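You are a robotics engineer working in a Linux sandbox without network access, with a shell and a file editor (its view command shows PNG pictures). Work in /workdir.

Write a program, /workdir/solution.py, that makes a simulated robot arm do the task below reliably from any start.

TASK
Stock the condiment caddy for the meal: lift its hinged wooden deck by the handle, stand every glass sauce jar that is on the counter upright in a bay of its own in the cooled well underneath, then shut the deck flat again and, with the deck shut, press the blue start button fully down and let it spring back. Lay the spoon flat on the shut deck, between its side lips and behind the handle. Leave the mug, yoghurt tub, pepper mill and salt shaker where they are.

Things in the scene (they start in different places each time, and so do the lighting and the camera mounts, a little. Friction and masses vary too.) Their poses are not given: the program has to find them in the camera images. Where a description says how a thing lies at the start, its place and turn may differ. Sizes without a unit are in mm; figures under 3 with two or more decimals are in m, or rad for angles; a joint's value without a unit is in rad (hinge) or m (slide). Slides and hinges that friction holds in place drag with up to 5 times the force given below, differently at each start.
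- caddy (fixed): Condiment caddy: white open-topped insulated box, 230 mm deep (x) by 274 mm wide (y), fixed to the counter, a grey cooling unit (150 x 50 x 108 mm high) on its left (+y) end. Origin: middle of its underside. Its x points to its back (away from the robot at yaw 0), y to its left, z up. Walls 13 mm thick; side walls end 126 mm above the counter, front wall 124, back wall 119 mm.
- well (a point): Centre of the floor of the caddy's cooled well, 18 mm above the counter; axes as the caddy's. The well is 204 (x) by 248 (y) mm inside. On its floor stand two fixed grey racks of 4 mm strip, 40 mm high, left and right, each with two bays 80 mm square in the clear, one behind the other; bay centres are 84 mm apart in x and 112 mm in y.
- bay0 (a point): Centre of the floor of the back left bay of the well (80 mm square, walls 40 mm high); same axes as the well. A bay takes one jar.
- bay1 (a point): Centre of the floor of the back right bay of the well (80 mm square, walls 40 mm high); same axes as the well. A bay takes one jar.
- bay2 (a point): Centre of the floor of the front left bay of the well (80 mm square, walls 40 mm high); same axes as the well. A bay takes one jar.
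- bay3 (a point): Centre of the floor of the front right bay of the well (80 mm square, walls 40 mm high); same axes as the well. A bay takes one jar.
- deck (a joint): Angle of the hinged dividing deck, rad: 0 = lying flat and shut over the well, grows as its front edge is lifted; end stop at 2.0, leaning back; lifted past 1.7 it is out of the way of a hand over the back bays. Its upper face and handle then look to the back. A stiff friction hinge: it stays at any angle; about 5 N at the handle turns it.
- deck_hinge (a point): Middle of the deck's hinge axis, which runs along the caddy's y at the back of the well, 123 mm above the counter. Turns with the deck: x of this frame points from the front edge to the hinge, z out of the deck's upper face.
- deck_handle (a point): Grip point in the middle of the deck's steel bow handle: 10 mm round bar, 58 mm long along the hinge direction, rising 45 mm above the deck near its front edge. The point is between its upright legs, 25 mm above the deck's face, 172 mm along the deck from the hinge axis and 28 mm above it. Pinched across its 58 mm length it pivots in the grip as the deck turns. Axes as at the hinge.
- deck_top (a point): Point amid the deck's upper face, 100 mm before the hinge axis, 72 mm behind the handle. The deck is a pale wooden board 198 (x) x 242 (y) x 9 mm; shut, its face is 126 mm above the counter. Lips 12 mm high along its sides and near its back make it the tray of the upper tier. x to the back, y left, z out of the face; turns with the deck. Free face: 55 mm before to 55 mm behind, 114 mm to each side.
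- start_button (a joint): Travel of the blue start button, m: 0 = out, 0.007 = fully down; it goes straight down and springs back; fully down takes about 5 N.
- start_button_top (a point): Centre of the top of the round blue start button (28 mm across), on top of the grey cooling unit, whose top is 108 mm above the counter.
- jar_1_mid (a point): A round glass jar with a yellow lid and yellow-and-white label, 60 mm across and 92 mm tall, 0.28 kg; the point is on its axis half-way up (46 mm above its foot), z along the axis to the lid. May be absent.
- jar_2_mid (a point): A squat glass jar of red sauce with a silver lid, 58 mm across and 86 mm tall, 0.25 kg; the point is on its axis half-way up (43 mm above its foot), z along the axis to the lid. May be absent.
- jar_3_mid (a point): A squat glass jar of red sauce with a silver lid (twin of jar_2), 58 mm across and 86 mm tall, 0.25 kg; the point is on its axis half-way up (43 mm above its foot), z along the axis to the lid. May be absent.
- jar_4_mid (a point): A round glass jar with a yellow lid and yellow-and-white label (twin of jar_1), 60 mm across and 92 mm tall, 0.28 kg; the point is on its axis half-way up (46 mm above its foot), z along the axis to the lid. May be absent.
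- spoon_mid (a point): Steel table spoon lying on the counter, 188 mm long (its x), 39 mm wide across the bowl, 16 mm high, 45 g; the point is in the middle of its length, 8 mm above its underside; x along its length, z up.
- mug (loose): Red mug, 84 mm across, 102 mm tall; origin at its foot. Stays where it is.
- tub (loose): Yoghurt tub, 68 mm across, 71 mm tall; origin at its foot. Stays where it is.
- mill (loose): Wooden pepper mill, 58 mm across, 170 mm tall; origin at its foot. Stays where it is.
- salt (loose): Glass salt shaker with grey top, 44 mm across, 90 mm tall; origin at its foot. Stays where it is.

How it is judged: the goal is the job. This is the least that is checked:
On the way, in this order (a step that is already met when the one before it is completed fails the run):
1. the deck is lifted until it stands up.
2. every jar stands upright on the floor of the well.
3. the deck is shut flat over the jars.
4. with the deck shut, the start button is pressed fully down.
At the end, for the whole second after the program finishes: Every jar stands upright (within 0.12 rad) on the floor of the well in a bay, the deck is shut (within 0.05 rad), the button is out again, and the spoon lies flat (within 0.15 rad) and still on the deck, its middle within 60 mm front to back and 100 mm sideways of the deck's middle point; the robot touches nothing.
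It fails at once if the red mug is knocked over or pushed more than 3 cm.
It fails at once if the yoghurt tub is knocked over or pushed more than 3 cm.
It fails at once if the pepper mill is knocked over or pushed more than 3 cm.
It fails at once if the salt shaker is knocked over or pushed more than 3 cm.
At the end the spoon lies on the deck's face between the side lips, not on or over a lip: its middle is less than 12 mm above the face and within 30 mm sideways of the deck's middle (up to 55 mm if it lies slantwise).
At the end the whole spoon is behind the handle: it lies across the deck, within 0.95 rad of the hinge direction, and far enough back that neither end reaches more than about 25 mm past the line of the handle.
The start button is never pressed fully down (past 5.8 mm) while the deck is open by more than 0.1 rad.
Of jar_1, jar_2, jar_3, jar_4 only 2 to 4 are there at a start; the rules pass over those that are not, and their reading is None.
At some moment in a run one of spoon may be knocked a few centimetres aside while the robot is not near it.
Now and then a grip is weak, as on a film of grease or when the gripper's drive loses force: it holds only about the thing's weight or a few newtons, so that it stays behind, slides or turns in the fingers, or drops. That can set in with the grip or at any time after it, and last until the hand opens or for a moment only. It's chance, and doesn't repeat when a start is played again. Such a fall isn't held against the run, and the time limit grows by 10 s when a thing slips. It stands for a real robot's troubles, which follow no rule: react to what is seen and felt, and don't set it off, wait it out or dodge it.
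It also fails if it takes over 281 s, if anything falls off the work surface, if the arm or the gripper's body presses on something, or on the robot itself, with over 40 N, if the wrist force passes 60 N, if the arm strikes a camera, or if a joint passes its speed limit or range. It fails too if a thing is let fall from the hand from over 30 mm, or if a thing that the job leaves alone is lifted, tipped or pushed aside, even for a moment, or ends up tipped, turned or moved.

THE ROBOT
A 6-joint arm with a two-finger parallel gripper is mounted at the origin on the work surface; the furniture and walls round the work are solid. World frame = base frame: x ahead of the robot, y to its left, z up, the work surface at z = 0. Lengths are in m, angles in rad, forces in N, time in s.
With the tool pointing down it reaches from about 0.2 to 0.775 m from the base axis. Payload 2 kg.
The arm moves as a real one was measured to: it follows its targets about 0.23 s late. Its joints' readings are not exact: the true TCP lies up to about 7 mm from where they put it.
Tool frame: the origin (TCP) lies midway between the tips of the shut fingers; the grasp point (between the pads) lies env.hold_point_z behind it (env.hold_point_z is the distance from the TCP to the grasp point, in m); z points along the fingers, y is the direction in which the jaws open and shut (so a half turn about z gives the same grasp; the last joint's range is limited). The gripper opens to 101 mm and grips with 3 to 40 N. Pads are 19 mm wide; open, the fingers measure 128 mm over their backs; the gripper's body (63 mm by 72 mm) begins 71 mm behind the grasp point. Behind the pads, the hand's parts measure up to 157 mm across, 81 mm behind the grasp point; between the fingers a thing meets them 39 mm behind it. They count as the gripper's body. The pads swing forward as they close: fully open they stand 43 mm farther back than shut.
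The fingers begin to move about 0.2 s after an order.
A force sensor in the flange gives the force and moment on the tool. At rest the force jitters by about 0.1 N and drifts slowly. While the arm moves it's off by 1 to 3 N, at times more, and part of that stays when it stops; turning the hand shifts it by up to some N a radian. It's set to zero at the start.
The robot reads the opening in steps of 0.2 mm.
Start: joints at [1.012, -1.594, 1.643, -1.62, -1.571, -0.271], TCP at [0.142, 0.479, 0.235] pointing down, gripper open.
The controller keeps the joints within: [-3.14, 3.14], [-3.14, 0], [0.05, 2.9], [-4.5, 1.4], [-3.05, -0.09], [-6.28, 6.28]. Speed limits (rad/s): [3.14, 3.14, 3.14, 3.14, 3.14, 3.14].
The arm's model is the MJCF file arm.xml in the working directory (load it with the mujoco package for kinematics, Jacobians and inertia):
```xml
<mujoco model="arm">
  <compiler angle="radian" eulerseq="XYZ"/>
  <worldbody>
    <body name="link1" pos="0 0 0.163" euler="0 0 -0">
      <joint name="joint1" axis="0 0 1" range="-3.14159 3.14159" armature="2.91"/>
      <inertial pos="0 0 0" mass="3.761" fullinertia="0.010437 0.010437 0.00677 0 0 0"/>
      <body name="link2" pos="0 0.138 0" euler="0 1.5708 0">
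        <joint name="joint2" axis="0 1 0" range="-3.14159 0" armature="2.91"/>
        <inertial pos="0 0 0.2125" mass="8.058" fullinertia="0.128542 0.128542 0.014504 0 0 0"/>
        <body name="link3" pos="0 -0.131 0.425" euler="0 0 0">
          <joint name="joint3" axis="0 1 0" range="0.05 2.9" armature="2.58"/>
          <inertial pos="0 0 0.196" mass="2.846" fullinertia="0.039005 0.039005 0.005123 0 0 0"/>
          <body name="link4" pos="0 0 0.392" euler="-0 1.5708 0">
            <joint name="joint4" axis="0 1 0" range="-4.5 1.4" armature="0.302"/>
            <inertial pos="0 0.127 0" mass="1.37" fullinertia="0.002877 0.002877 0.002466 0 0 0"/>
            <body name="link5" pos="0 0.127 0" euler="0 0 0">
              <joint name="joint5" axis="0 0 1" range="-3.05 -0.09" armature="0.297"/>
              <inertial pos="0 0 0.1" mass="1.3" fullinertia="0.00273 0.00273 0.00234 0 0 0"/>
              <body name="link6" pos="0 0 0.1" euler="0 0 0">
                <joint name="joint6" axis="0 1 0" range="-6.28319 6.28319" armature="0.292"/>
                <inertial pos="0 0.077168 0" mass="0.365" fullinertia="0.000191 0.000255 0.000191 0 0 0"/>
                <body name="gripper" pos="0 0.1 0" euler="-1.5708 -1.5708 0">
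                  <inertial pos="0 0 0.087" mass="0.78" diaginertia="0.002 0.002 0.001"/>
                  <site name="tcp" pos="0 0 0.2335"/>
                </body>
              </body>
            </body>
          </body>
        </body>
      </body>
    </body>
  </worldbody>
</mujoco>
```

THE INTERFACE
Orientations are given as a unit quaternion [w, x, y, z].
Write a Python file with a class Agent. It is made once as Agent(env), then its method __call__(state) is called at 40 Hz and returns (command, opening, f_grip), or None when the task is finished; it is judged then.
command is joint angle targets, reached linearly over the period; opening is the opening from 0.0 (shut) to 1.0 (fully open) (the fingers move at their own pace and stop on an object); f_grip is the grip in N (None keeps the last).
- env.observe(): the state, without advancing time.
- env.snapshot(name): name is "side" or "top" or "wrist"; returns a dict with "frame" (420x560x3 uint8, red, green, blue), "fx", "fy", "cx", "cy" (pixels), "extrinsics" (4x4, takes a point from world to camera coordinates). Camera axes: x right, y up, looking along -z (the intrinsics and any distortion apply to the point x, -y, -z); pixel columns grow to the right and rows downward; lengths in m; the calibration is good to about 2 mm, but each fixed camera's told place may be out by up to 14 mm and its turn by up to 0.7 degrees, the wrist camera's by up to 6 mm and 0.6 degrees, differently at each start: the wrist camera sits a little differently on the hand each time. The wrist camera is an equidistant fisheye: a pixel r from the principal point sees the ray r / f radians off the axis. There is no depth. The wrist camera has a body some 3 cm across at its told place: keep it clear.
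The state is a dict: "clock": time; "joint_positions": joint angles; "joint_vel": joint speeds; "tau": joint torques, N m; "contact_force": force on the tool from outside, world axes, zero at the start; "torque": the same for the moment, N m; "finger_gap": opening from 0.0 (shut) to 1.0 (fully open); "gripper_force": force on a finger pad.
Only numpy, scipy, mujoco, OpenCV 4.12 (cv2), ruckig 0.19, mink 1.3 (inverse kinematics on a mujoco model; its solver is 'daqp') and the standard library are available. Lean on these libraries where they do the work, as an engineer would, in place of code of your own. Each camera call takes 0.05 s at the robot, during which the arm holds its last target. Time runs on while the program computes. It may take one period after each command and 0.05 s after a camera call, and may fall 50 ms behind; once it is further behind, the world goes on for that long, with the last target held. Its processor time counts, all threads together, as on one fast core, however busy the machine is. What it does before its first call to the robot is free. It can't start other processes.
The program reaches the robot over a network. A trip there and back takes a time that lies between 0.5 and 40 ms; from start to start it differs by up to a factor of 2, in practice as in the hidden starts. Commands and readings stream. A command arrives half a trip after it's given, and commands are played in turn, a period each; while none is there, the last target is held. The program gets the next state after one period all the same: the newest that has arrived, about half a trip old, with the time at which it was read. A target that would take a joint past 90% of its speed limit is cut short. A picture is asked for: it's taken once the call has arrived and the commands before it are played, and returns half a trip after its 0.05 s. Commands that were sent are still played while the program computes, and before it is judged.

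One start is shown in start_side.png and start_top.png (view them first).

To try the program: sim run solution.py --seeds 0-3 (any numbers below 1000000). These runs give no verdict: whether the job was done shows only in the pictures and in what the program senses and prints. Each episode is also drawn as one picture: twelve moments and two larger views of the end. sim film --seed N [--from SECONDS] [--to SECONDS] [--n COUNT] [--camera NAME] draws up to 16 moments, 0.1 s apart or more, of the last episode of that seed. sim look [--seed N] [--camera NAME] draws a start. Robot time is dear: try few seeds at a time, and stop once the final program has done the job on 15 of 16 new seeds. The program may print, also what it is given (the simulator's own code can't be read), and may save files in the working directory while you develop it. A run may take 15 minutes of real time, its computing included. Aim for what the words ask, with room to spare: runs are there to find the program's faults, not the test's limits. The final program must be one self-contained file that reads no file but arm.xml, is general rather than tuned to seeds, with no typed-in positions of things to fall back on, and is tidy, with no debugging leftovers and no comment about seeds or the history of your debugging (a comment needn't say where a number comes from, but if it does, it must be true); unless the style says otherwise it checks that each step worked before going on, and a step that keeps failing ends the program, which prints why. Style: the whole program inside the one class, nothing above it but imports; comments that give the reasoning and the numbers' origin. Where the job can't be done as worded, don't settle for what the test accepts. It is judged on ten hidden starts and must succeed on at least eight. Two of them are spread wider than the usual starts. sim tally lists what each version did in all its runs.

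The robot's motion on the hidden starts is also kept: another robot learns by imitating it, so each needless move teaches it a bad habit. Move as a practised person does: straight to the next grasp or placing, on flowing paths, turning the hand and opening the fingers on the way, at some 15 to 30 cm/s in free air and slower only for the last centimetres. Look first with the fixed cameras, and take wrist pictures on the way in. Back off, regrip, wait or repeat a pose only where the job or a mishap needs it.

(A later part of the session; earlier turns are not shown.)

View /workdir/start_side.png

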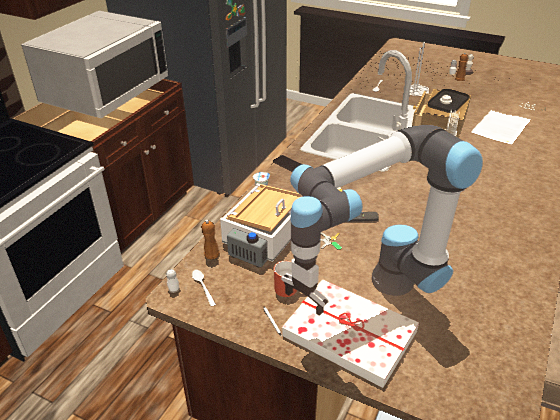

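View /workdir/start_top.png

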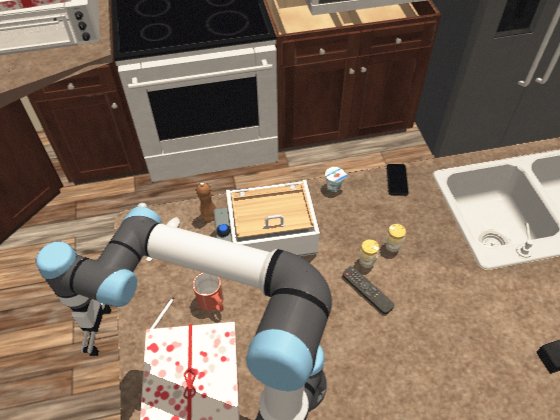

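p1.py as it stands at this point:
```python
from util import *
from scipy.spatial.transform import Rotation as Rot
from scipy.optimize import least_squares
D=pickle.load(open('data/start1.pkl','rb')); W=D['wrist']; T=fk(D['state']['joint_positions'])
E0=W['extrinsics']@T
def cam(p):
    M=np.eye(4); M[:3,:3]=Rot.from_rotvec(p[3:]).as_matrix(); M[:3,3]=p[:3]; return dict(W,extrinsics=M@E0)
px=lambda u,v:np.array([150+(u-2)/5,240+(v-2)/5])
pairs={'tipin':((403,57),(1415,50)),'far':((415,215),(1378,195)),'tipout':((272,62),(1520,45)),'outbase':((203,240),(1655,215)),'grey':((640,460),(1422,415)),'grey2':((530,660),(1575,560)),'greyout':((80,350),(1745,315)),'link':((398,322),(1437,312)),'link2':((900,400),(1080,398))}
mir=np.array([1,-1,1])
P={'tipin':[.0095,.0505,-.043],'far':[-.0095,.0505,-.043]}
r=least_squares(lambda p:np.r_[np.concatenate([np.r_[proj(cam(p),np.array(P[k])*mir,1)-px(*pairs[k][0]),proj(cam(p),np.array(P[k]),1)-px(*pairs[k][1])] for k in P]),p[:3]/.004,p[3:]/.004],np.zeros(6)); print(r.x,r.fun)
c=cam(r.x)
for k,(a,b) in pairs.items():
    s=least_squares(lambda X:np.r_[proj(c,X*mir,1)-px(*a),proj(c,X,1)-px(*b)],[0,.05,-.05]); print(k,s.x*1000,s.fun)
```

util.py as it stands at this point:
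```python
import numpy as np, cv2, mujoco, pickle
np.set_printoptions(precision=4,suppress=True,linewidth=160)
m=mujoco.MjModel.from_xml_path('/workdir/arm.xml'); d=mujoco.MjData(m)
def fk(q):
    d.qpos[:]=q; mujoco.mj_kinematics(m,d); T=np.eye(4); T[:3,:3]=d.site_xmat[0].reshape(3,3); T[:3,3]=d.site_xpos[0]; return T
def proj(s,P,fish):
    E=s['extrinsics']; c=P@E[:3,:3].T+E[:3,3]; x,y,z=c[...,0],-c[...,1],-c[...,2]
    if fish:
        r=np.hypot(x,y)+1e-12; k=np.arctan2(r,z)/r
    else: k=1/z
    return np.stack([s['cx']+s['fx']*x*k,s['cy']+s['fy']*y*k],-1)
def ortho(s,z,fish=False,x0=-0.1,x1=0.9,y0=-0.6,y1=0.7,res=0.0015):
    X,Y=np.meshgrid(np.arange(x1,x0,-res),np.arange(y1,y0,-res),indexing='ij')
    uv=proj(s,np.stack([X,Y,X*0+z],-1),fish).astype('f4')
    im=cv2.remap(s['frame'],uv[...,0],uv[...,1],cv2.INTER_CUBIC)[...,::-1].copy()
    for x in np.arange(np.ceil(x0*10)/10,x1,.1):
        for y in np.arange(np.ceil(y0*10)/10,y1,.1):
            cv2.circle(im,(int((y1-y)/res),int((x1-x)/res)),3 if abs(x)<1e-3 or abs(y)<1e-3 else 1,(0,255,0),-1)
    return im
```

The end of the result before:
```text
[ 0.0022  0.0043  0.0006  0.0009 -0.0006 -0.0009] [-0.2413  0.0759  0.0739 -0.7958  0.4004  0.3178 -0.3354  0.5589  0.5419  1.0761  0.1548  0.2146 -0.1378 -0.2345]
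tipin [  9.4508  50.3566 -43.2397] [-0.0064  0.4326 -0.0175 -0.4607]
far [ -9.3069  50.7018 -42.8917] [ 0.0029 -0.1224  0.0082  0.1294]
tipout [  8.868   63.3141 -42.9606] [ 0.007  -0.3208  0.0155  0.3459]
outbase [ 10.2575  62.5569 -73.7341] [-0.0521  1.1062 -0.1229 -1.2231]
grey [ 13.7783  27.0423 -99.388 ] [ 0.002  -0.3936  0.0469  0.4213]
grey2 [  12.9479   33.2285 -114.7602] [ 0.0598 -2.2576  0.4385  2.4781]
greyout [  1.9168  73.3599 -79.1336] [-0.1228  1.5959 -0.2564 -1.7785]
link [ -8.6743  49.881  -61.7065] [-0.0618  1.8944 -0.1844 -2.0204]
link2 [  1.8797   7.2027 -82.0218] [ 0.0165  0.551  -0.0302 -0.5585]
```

```bash
cd /workdir; cat >> p1.py <<'E'
# right-hand (y>0) segments, mm; sign: +1 if brighter on the side of rot90(tangent)
segs=np.array([[[9.5,62,-43],[9.5,54,-43]],[[8,50.5,-43],[-8,50.5,-43]],[[-9.5,50.5,-45],[-9.5,50.5,-60]],
 [[9.5,63,-70],[9.5,63,-46]],[[2,40,-73],[2,12,-81]],[[13.8,29,-99],[13.8,60,-91]],[[13.8,33,-114],[13.8,27.5,-101]]])/1000.
def pts(segs,n=8):
    u=np.linspace(0,1,n)[None,:,None]; P=segs[:,:1]*(1-u)+segs[:,1:]*u; T=np.repeat(segs[:,1:]-segs[:,:1],n,1)
    P=P.reshape(-1,3);T=T.reshape(-1,3); return np.r_[P,P*mir],np.r_[T,-T*mir]
def samp(F,uv): return cv2.remap(F,uv[...,0].astype('f4'),uv[...,1].astype('f4'),cv2.INTER_LINEAR,borderMode=cv2.BORDER_REPLICATE)
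def nrm(c,P,T):
    uv=proj(c,P,1); t=proj(c,P+T*1e-2,1)-uv; t/=np.linalg.norm(t,axis=1)[:,None]; return uv,np.stack([-t[:,1],t[:,0]],1)
def find(F,uv,n,R):
    s=np.arange(-R-1,R+1.01,.5); v=samp(F,uv[:,None]+n[:,None]*s[None,:,None]); g=v[:,3:]-v[:,:-3]; s=(s[3:]+s[:-3])/2
    i=g.argmax(1).clip(1,len(s)-2); k=np.arange(len(i)); a,b,c=g[k,i-1],g[k,i],g[k,i+1]
    return uv+n*(s[i]+.25*np.clip((a-c)/np.minimum(a-2*b+c,-1e-6),-1,1))[:,None],b
Fs=[np.sqrt(cv2.imread(f'looks/wrist_{i}.png').max(2).astype('f4')) for i in range(40)]
P,T=pts(segs); uv,n=nrm(c,P,T)
im=cv2.resize(cv2.imread('looks/wrist_5.png'),None,fx=4,fy=4)
for a,b in zip(uv,n): cv2.line(im,tuple((a*4+1.5).astype(int)),tuple((a*4+1.5+b*10).astype(int)),(0,255,0)); cv2.circle(im,tuple((a*4+1.5).astype(int)),2,(0,255,255),-1)
cv2.imwrite('m.png',im[900:,500:])
E
python p1.py >/dev/null
```

View /workdir/m.png

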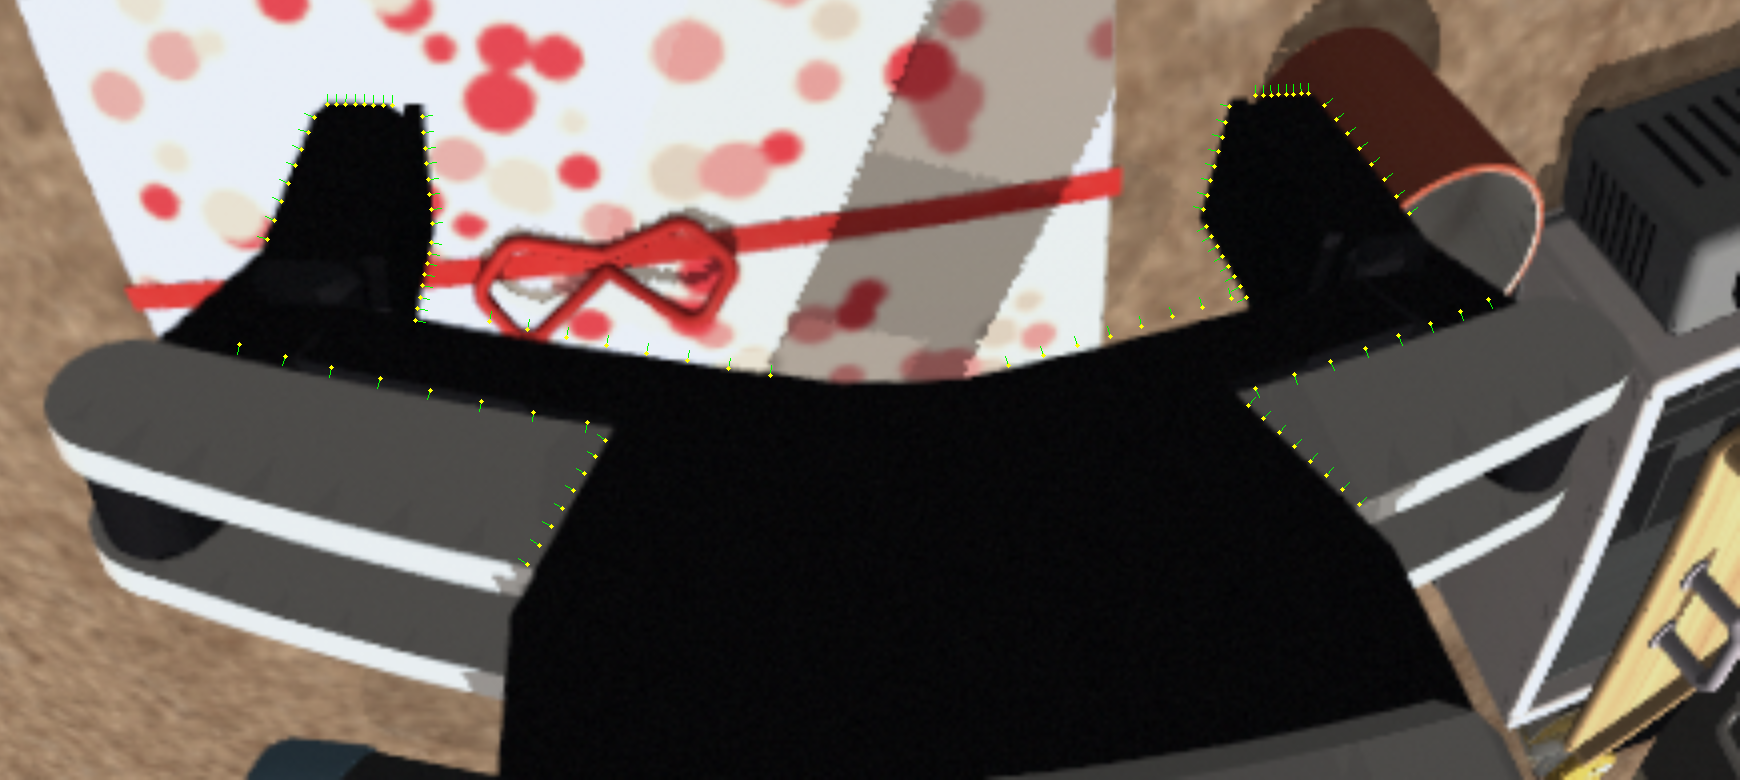

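```bash
cd /workdir; cat >> p1.py <<'E'
print('----')
sig=np.r_[[.003]*3,[.005]*3]
def fitone(F,segs):
    P,T=pts(segs); best=[]
    for dx in np.arange(-.007,.0071,.001):
        for dy in np.arange(-.007,.0071,.001):
          for dz in (-.004,0,.004):
            p=np.r_[dx,dy,dz,0,0,0]; uv,n=nrm(cam(p),P,T); v=samp(F,np.stack([uv+2*n,uv-2*n],1)); best.append((np.clip(v[:,0]-v[:,1],-1,2).sum(),tuple(p)))
    p=np.array(max(best)[1])
    for R in (5,3,2):
        uv,n=nrm(cam(p),P,T); h,w=find(F,uv,n,R); ok=w>.4
        r=least_squares(lambda p:np.r_[((proj(cam(p),P,1)-h)*n).sum(1)[ok]/.7,p/sig],p,loss='soft_l1',x_scale=sig); p=r.x
    return p,h,n,ok,r.fun[:-6].std()*.7
s0=segs.copy()
for it in range(3):
    R=[fitone(F,segs) for F in Fs]; ps=np.array([r[0] for r in R]); print(ps.mean(0)*1e3,ps.std(0)*1e3,np.abs(ps).max(0)*1e3,np.mean([r[4] for r in R]),np.max([r[4] for r in R]))
    def res(z):
        sg=s0+z[:42].reshape(7,2,3); pp=z[42:].reshape(40,6); P,T=pts(sg)
        w=np.full((7,2,3),.003); w[:3]=.0003
        return np.concatenate([((proj(cam(p),P,1)-r[1])*r[2]).sum(1)[r[3]]/.7 for p,r in zip(pp,R)]+[(pp/sig).ravel(),z[:42]/w.ravel()])
    z=least_squares(res,np.r_[(segs-s0).ravel(),ps.ravel()],loss='soft_l1',x_scale=.001,max_nfev=6).x; segs=s0+z[:42].reshape(7,2,3)
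print(np.round(segs*1000,1).tolist())
R=[fitone(F,segs) for F in Fs]; ps=np.array([r[0] for r in R]); print(ps*1e3)
E
time python p1.py | sed -n '/----/,$p'
```

```text
----
[ 1.1765 -2.2111  2.8737  6.9358  4.1331  0.1886] [2.2115 2.5646 2.4659 4.0852 4.1555 4.2066] [ 4.8506  5.6169  7.1394 14.8402 11.4181  8.7896] 0.7847484647873033 0.8426522955749172
[ 1.1789 -2.0169  2.8296  5.4049  3.9322  0.0612] [2.2173 2.5442 2.4801 4.1734 4.1785 4.2909] [ 4.8514  5.4158  7.1236 13.4211 11.2505  8.8898] 0.2857757011954418 0.3567841022921603
[ 0.5523 -1.0073  1.2269 -0.5085 -0.5553  0.6591] [2.1627 2.5908 2.4977 3.8287 4.1746 4.2696] [4.1772 4.7018 5.5229 7.585  9.1391 9.5925] 0.22543896350115838 0.32359152178005995
[[[9.5, 62.0, -43.0], [9.2, 54.0, -43.2]], [[8.0, 50.6, -43.2], [-8.0, 50.7, -43.0]], [[-9.4, 50.7, -45.0], [-9.5, 50.7, -60.0]], [[8.8, 63.8, -70.0], [8.8, 63.8, -46.0]], [[5.4, 40.6, -78.7], [6.0, 12.6, -85.4]], [[10.9, 28.6, -96.9], [10.7, 59.8, -90.4]], [[14.4, 31.9, -114.4], [14.4, 27.1, -101.2]]]
[[ 3.4183 -3.3824  1.641  -3.3407  5.9575  5.8254]
 [-3.1623 -2.4152  1.1067 -2.7811  1.697   4.4941]
 [ 1.0343 -4.0681 -1.0128 -2.0162 -4.787  -3.6902]
 [ 1.3549 -0.0454  3.3922 -4.2603  3.0179  2.9407]
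 [ 0.4746  2.3997 -3.3685 -2.0331 -0.9896  7.1864]
 [ 2.2318  4.2207 -0.3721  1.6328 -0.9683 -3.0177]
 [ 2.6955 -1.1444  4.985  -3.5199  1.3119  4.5304]
 [-1.6052  0.0908  2.0684 -6.6392 -3.497   5.8703]
 [-1.7825 -1.6422  1.709  -2.8593 -4.4583 -4.8731]
 [ 2.6923 -1.5343  2.6704  5.9944 -3.2901  1.0918]
 [-2.5739 -2.81   -2.7992 -0.3425  3.8293  4.7396]
 [ 1.2122 -4.0094 -2.4037 -2.0147 -9.0465 -1.6281]
 [ 0.9771  0.8252  5.0534 -1.8977  4.0018 -0.3111]
 [ 3.0427 -1.9105  3.5937  5.4995 -5.5459 -1.4228]
 [ 2.685  -3.2249  1.2315  1.3145  3.3229  1.1279]
 [-4.0938  0.6993  4.4853 -7.5408  3.6282  0.873 ]
 [-0.634  -3.6594  3.0835 -3.3767 -3.2548 -1.7455]
 [-0.5394  2.0802  5.5387 -0.2172 -3.5356 -5.3647]
 [ 1.8845 -4.3773  3.8248 -2.6544  0.2902 -4.3584]
 [-1.8003 -2.5861  0.6996  6.1907  1.5651 -6.547 ]
 [ 1.2211  0.1079  3.0482 -5.1515  1.5719  3.2592]
 [-0.075   1.0649  2.8817  0.421  -6.7682  0.8784]
 [ 0.9278 -2.2376 -1.4846  2.4554 -2.858   5.428 ]
 [ 0.9931 -2.1467  5.1101 -5.2648 -3.3338 -3.1715]
 [-3.4918  4.3806  0.2973  2.0125  2.7213  4.5984]
 [-2.3823 -3.2532  0.8318  1.9333  4.8384  5.1915]
 [ 0.4929 -4.5645  1.0134 -4.3609  5.1878 -3.9494]
 [ 3.1391  0.1538 -0.9568  2.6525 -7.6838  1.5987]
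 [-2.2936  1.869  -0.3502  6.6613 -3.5057 -0.6184]
 [ 0.9571 -4.2392  2.784   0.1947 -0.2946  9.688 ]
 [ 1.636  -3.7054 -2.092   5.9445  5.1828  2.7736]
 [ 4.191   2.6214  2.3356 -0.9591 -7.6106 -6.1558]
 [ 1.0416 -0.36    3.4917 -1.2011  5.2385 -5.5791]
 [ 1.7099  4.6947  1.586   3.5265  3.3985 -5.7093]
 [-2.6688 -3.7071  0.6376 -2.2324 -6.8689  1.1094]
 [ 2.1671 -2.5404 -4.055  -1.9327  3.0037  7.2617]
 [ 3.1699  0.0213 -1.4516  7.0708  1.4416  2.7818]
 [-1.175  -1.4984 -3.0146  4.4381 -3.5787 -1.4961]
 [ 2.0944 -3.2072  1.7655 -1.9336  0.5129 -3.5139]
 [ 3.2448  2.2912  1.313  -3.3428 -0.1055  4.3334]]

real	0m13.461s
user	0m24.357s
sys	0m0.104s
```

```bash
cd /workdir; python -c "
from util import *
S,L=pickle.load(open('data/ex0.pkl','rb'))
W=[s for s in S if s['name']=='wrist']; T=[s for s in S if s['name']!='wrist']
z=lambda im,k:cv2.resize(im[...,::-1],None,fx=k,fy=k,interpolation=cv2.INTER_CUBIC)
cv2.imwrite('m.png',np.hstack([z(W[14]['frame'][20:340,170:400],3),z(W[12]['frame'][20:340,70:300],3),z(W[17]['frame'][60:380,100:400],3)]))
cv2.imwrite('m2.png',np.vstack([np.hstack([z(T[i]['frame'][130:340,110:430],2.5),z(T[i+1]['frame'][130:340,110:430],2.5)]) for i in (2,4)]))
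"; python - <<'E'
import cv2,numpy as np
ims=[cv2.resize(cv2.imread(f'/workdir/looks/top_{i}.png')[150:290,205:435],None,fx=1.4,fy=1.4) for i in range(36)]
cv2.imwrite('/workdir/m3.png',np.vstack([np.hstack(ims[i*6:i*6+6]) for i in range(6)]))
E
```

View /workdir/m.png

View /workdir/m2.png

View /workdir/m3.png

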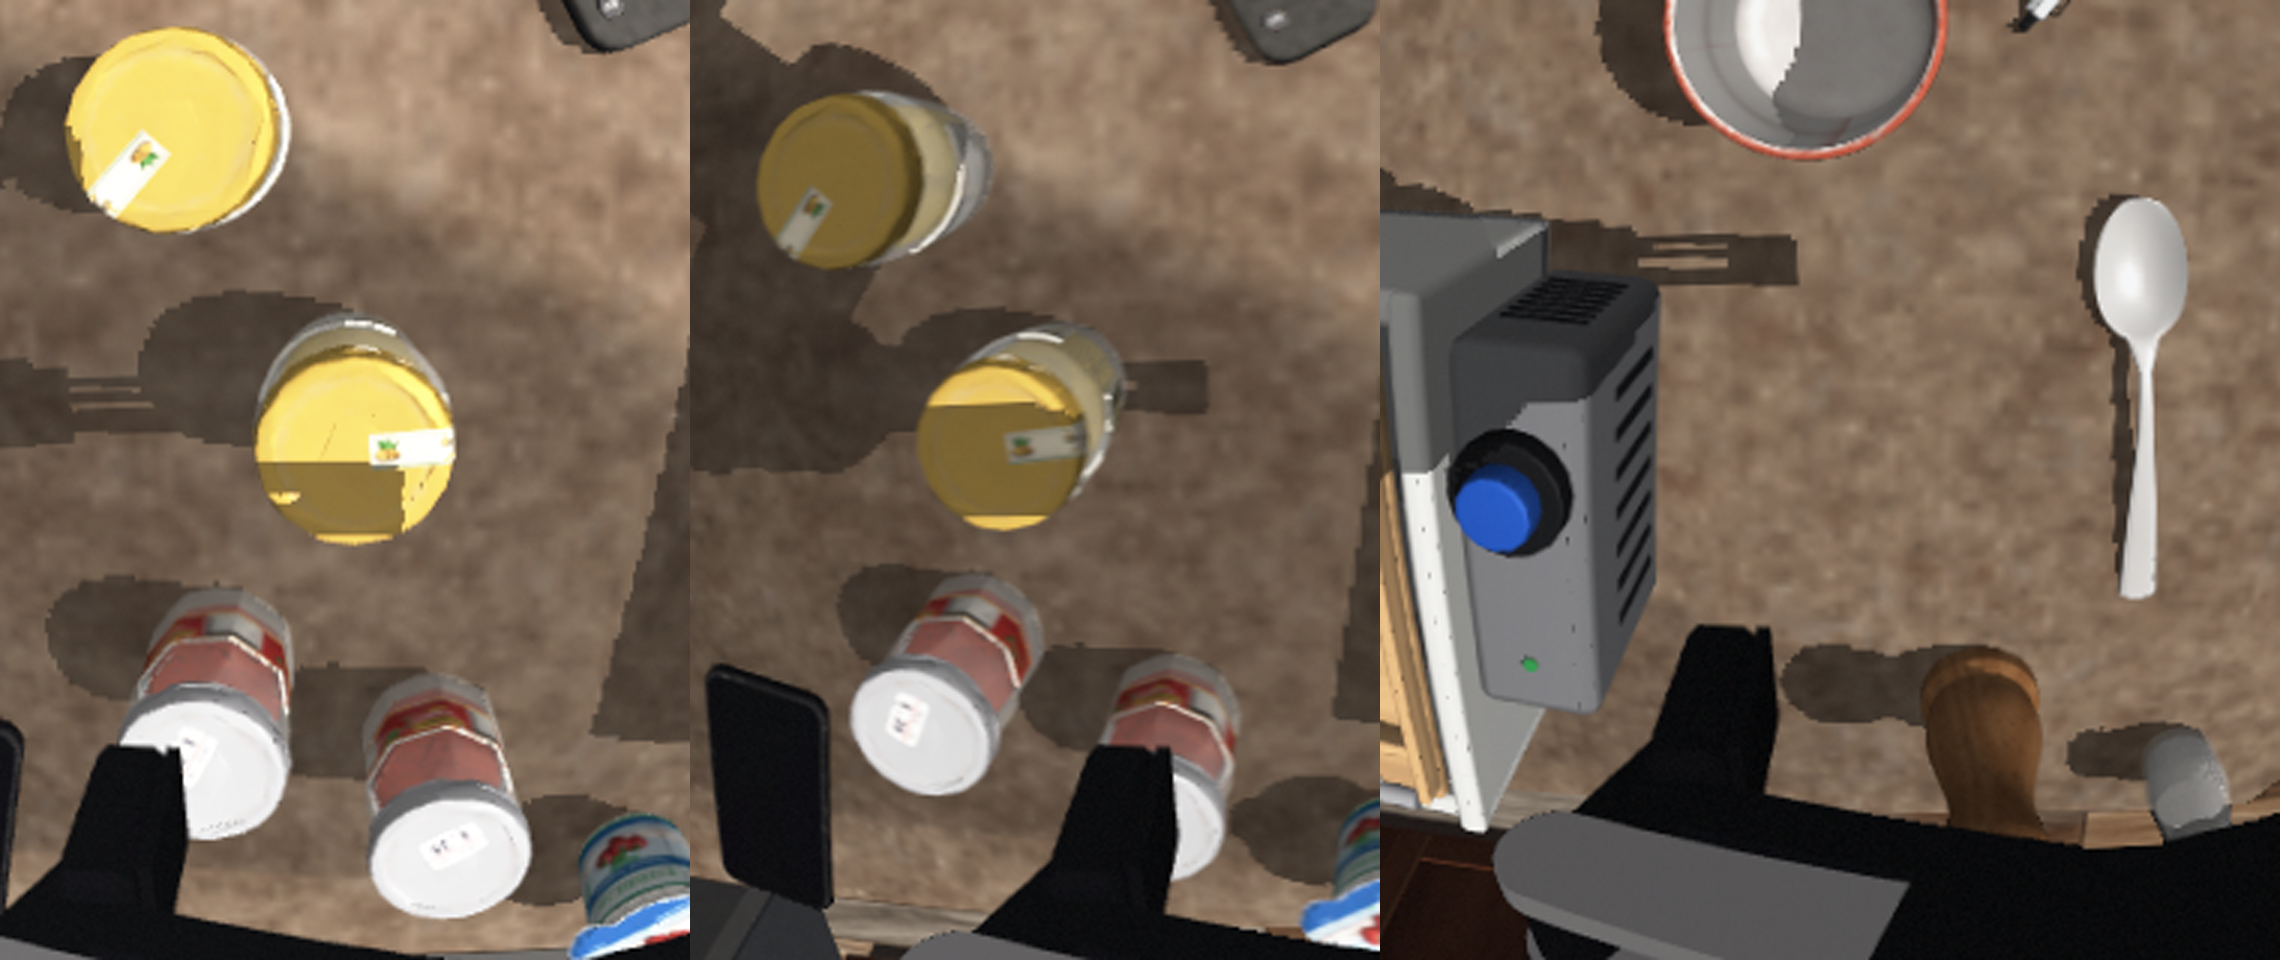

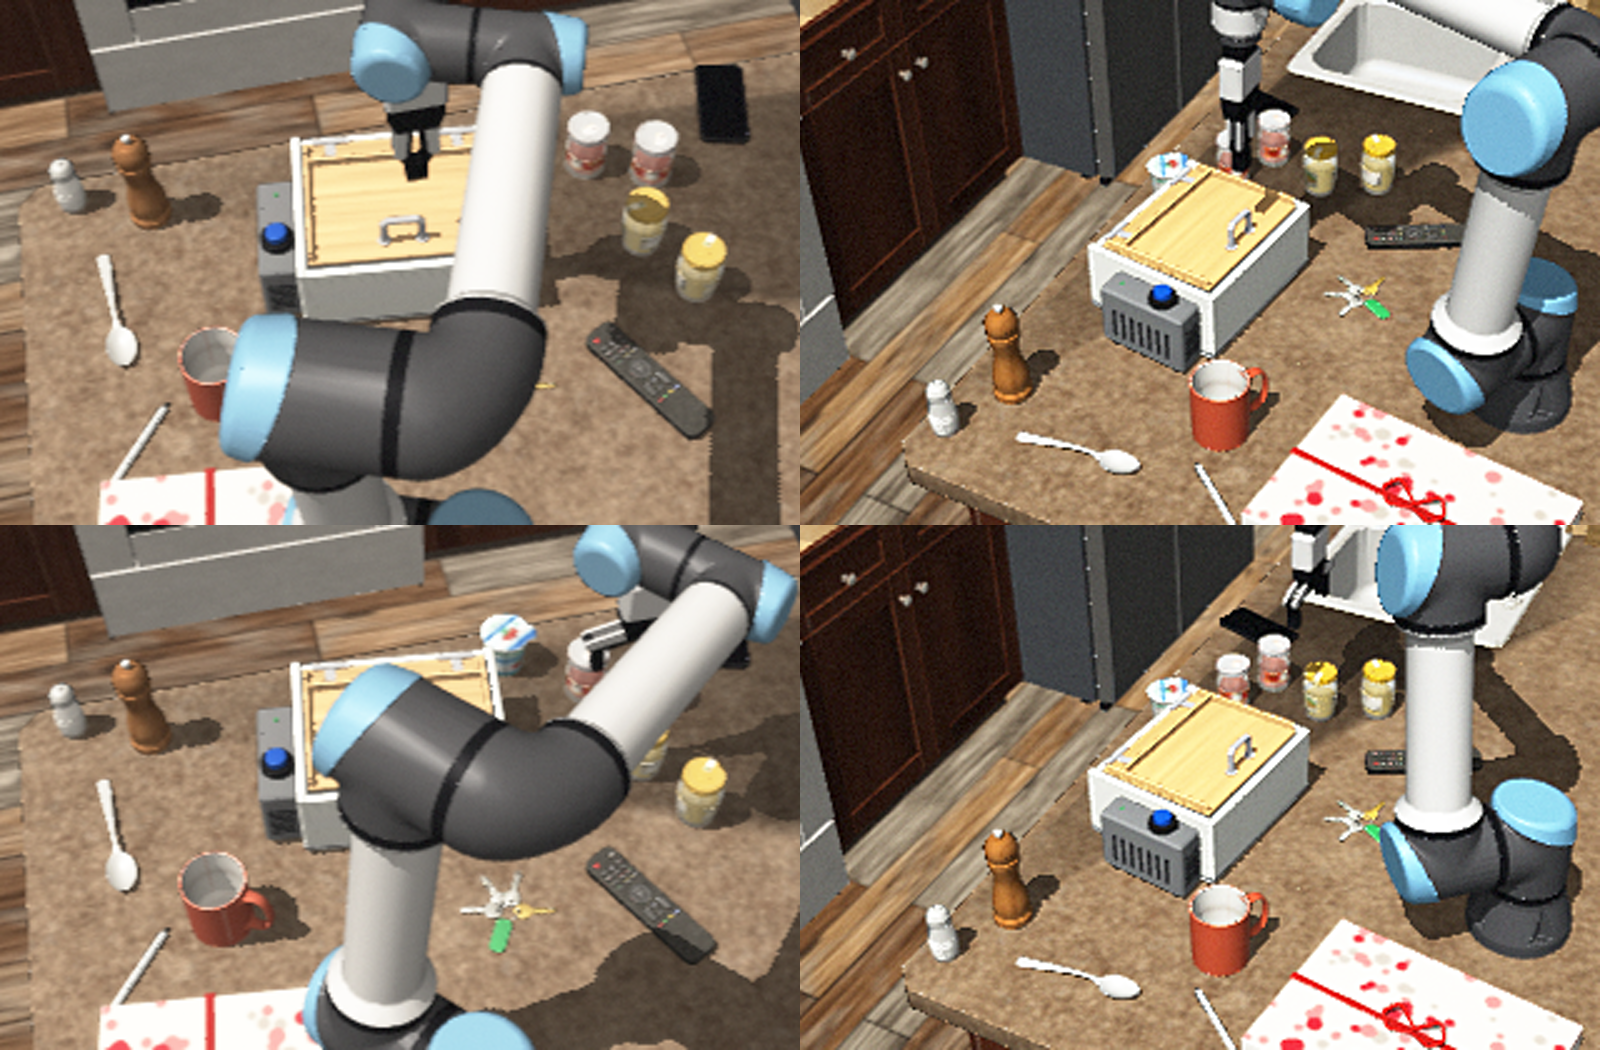

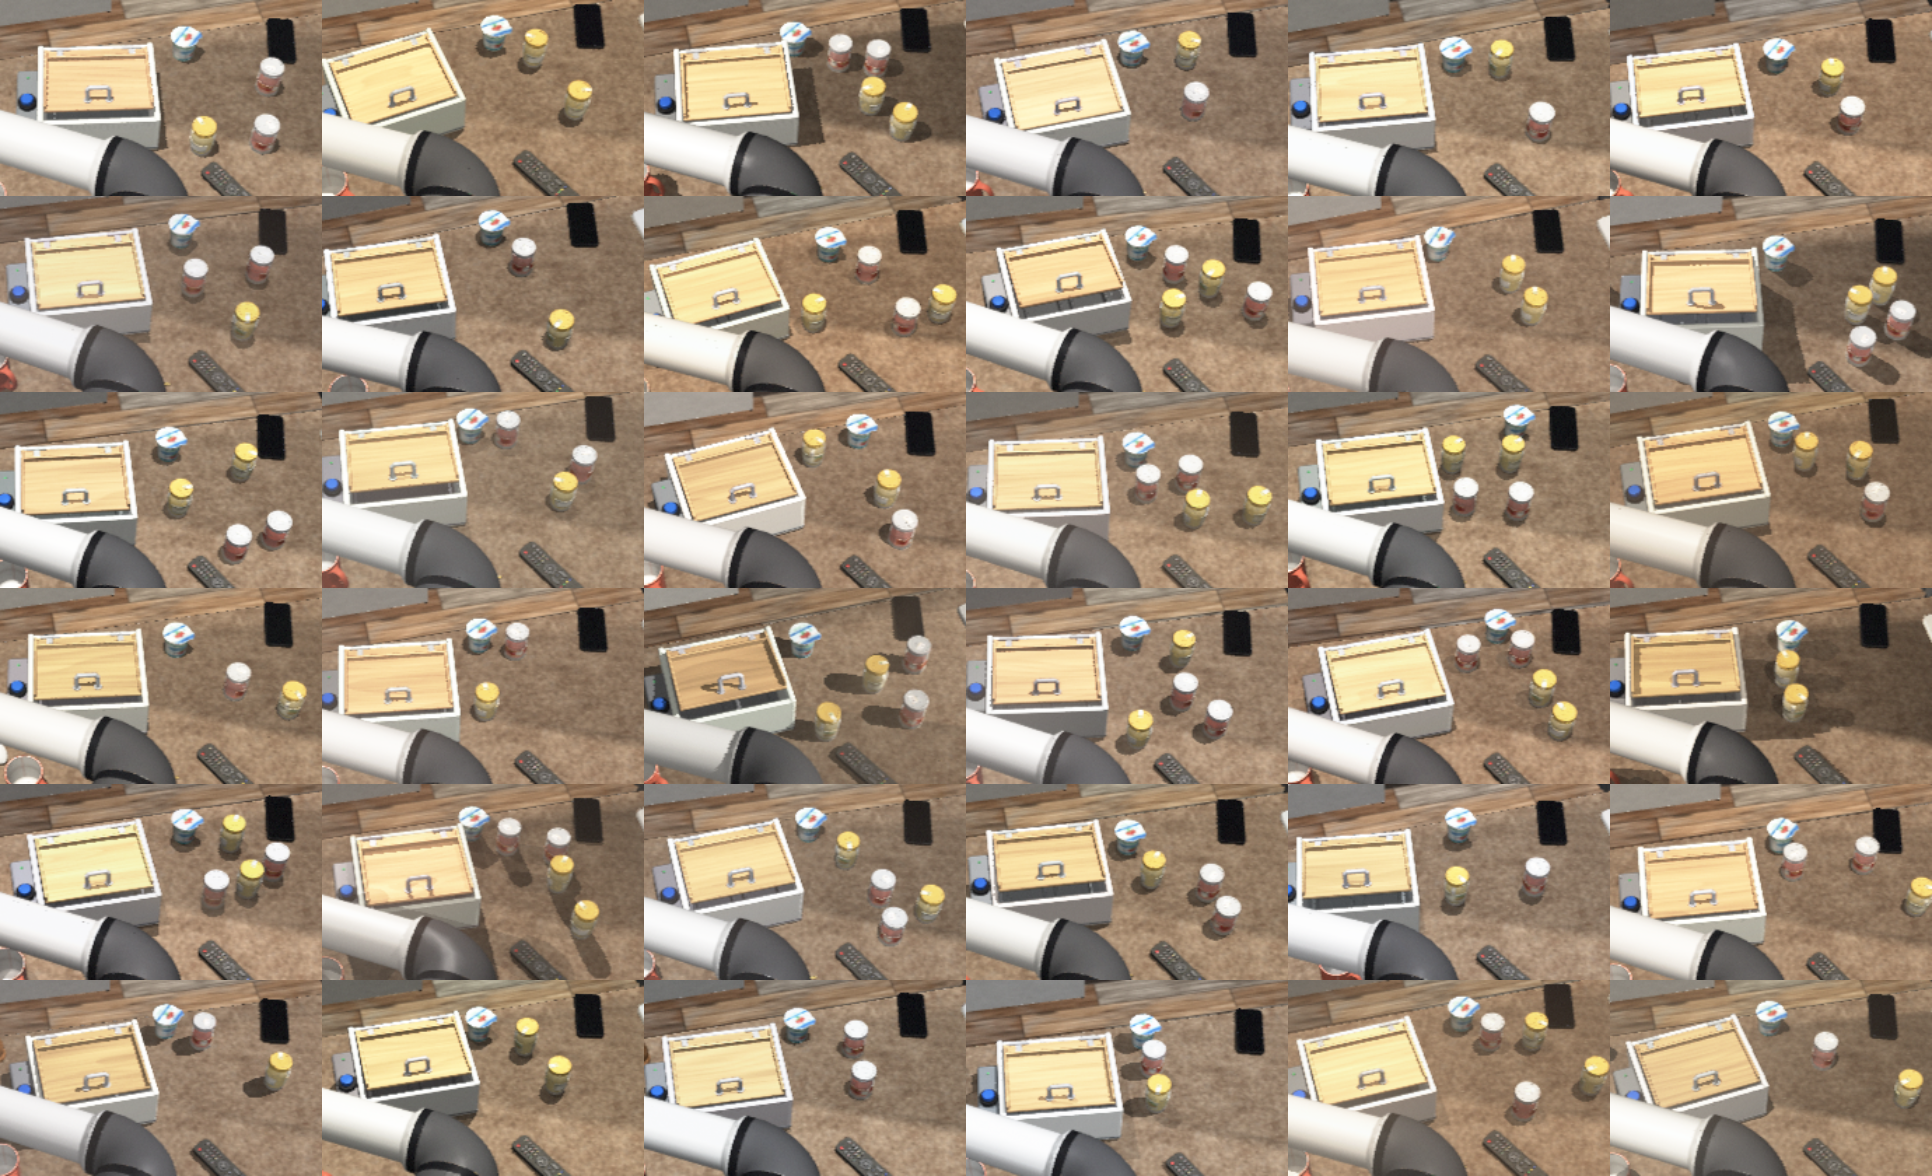

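```bash
cd /workdir; cat > p2.py <<'E'
from util import *
from scipy.spatial.transform import Rotation as Rot
from scipy.optimize import least_squares
S,L=pickle.load(open('data/ex0.pkl','rb'))
W=[s for s in S if s['name']=='wrist']
p=np.array([1.0343,-4.0681,-1.0128,-2.0162,-4.787,-3.6902])*1e-3
M=np.eye(4); M[:3,:3]=Rot.from_rotvec(p[3:]).as_matrix(); M[:3,3]=p[:3]
for s in W: s['extrinsics']=M@s['extrinsics']
if __name__=='__main__':
  cv2.imwrite('m.png',np.vstack([np.hstack([ortho(W[i],z,True,.4,.70,-.17,.21,.0004) for i in j]) for j,z in (((11,15),.126),((16,14),.126))]))
  for s in (W[11],S[0],S[1]):
    f=np.log(s['frame'].astype('f4')+8); cv2.imwrite(f'f_{s["name"]}.png',np.hstack([(f[...,0]-f[...,2])*150+80,(f[...,1]-f[...,2])*200+80,(f[...,0]-f[...,1])*200+80]))
  cv2.imwrite('m2.png',np.vstack([cv2.imread(f'f_{n}.png') for n in ('wrist','top','side')]))
E
python p2.py
```

View /workdir/m.png

View /workdir/m2.png

```text
[ WARN:0@0.535] global loadsave.cpp:1063 imwrite_ Unsupported depth image for selected encoder is fallbacked to CV_8U.
```

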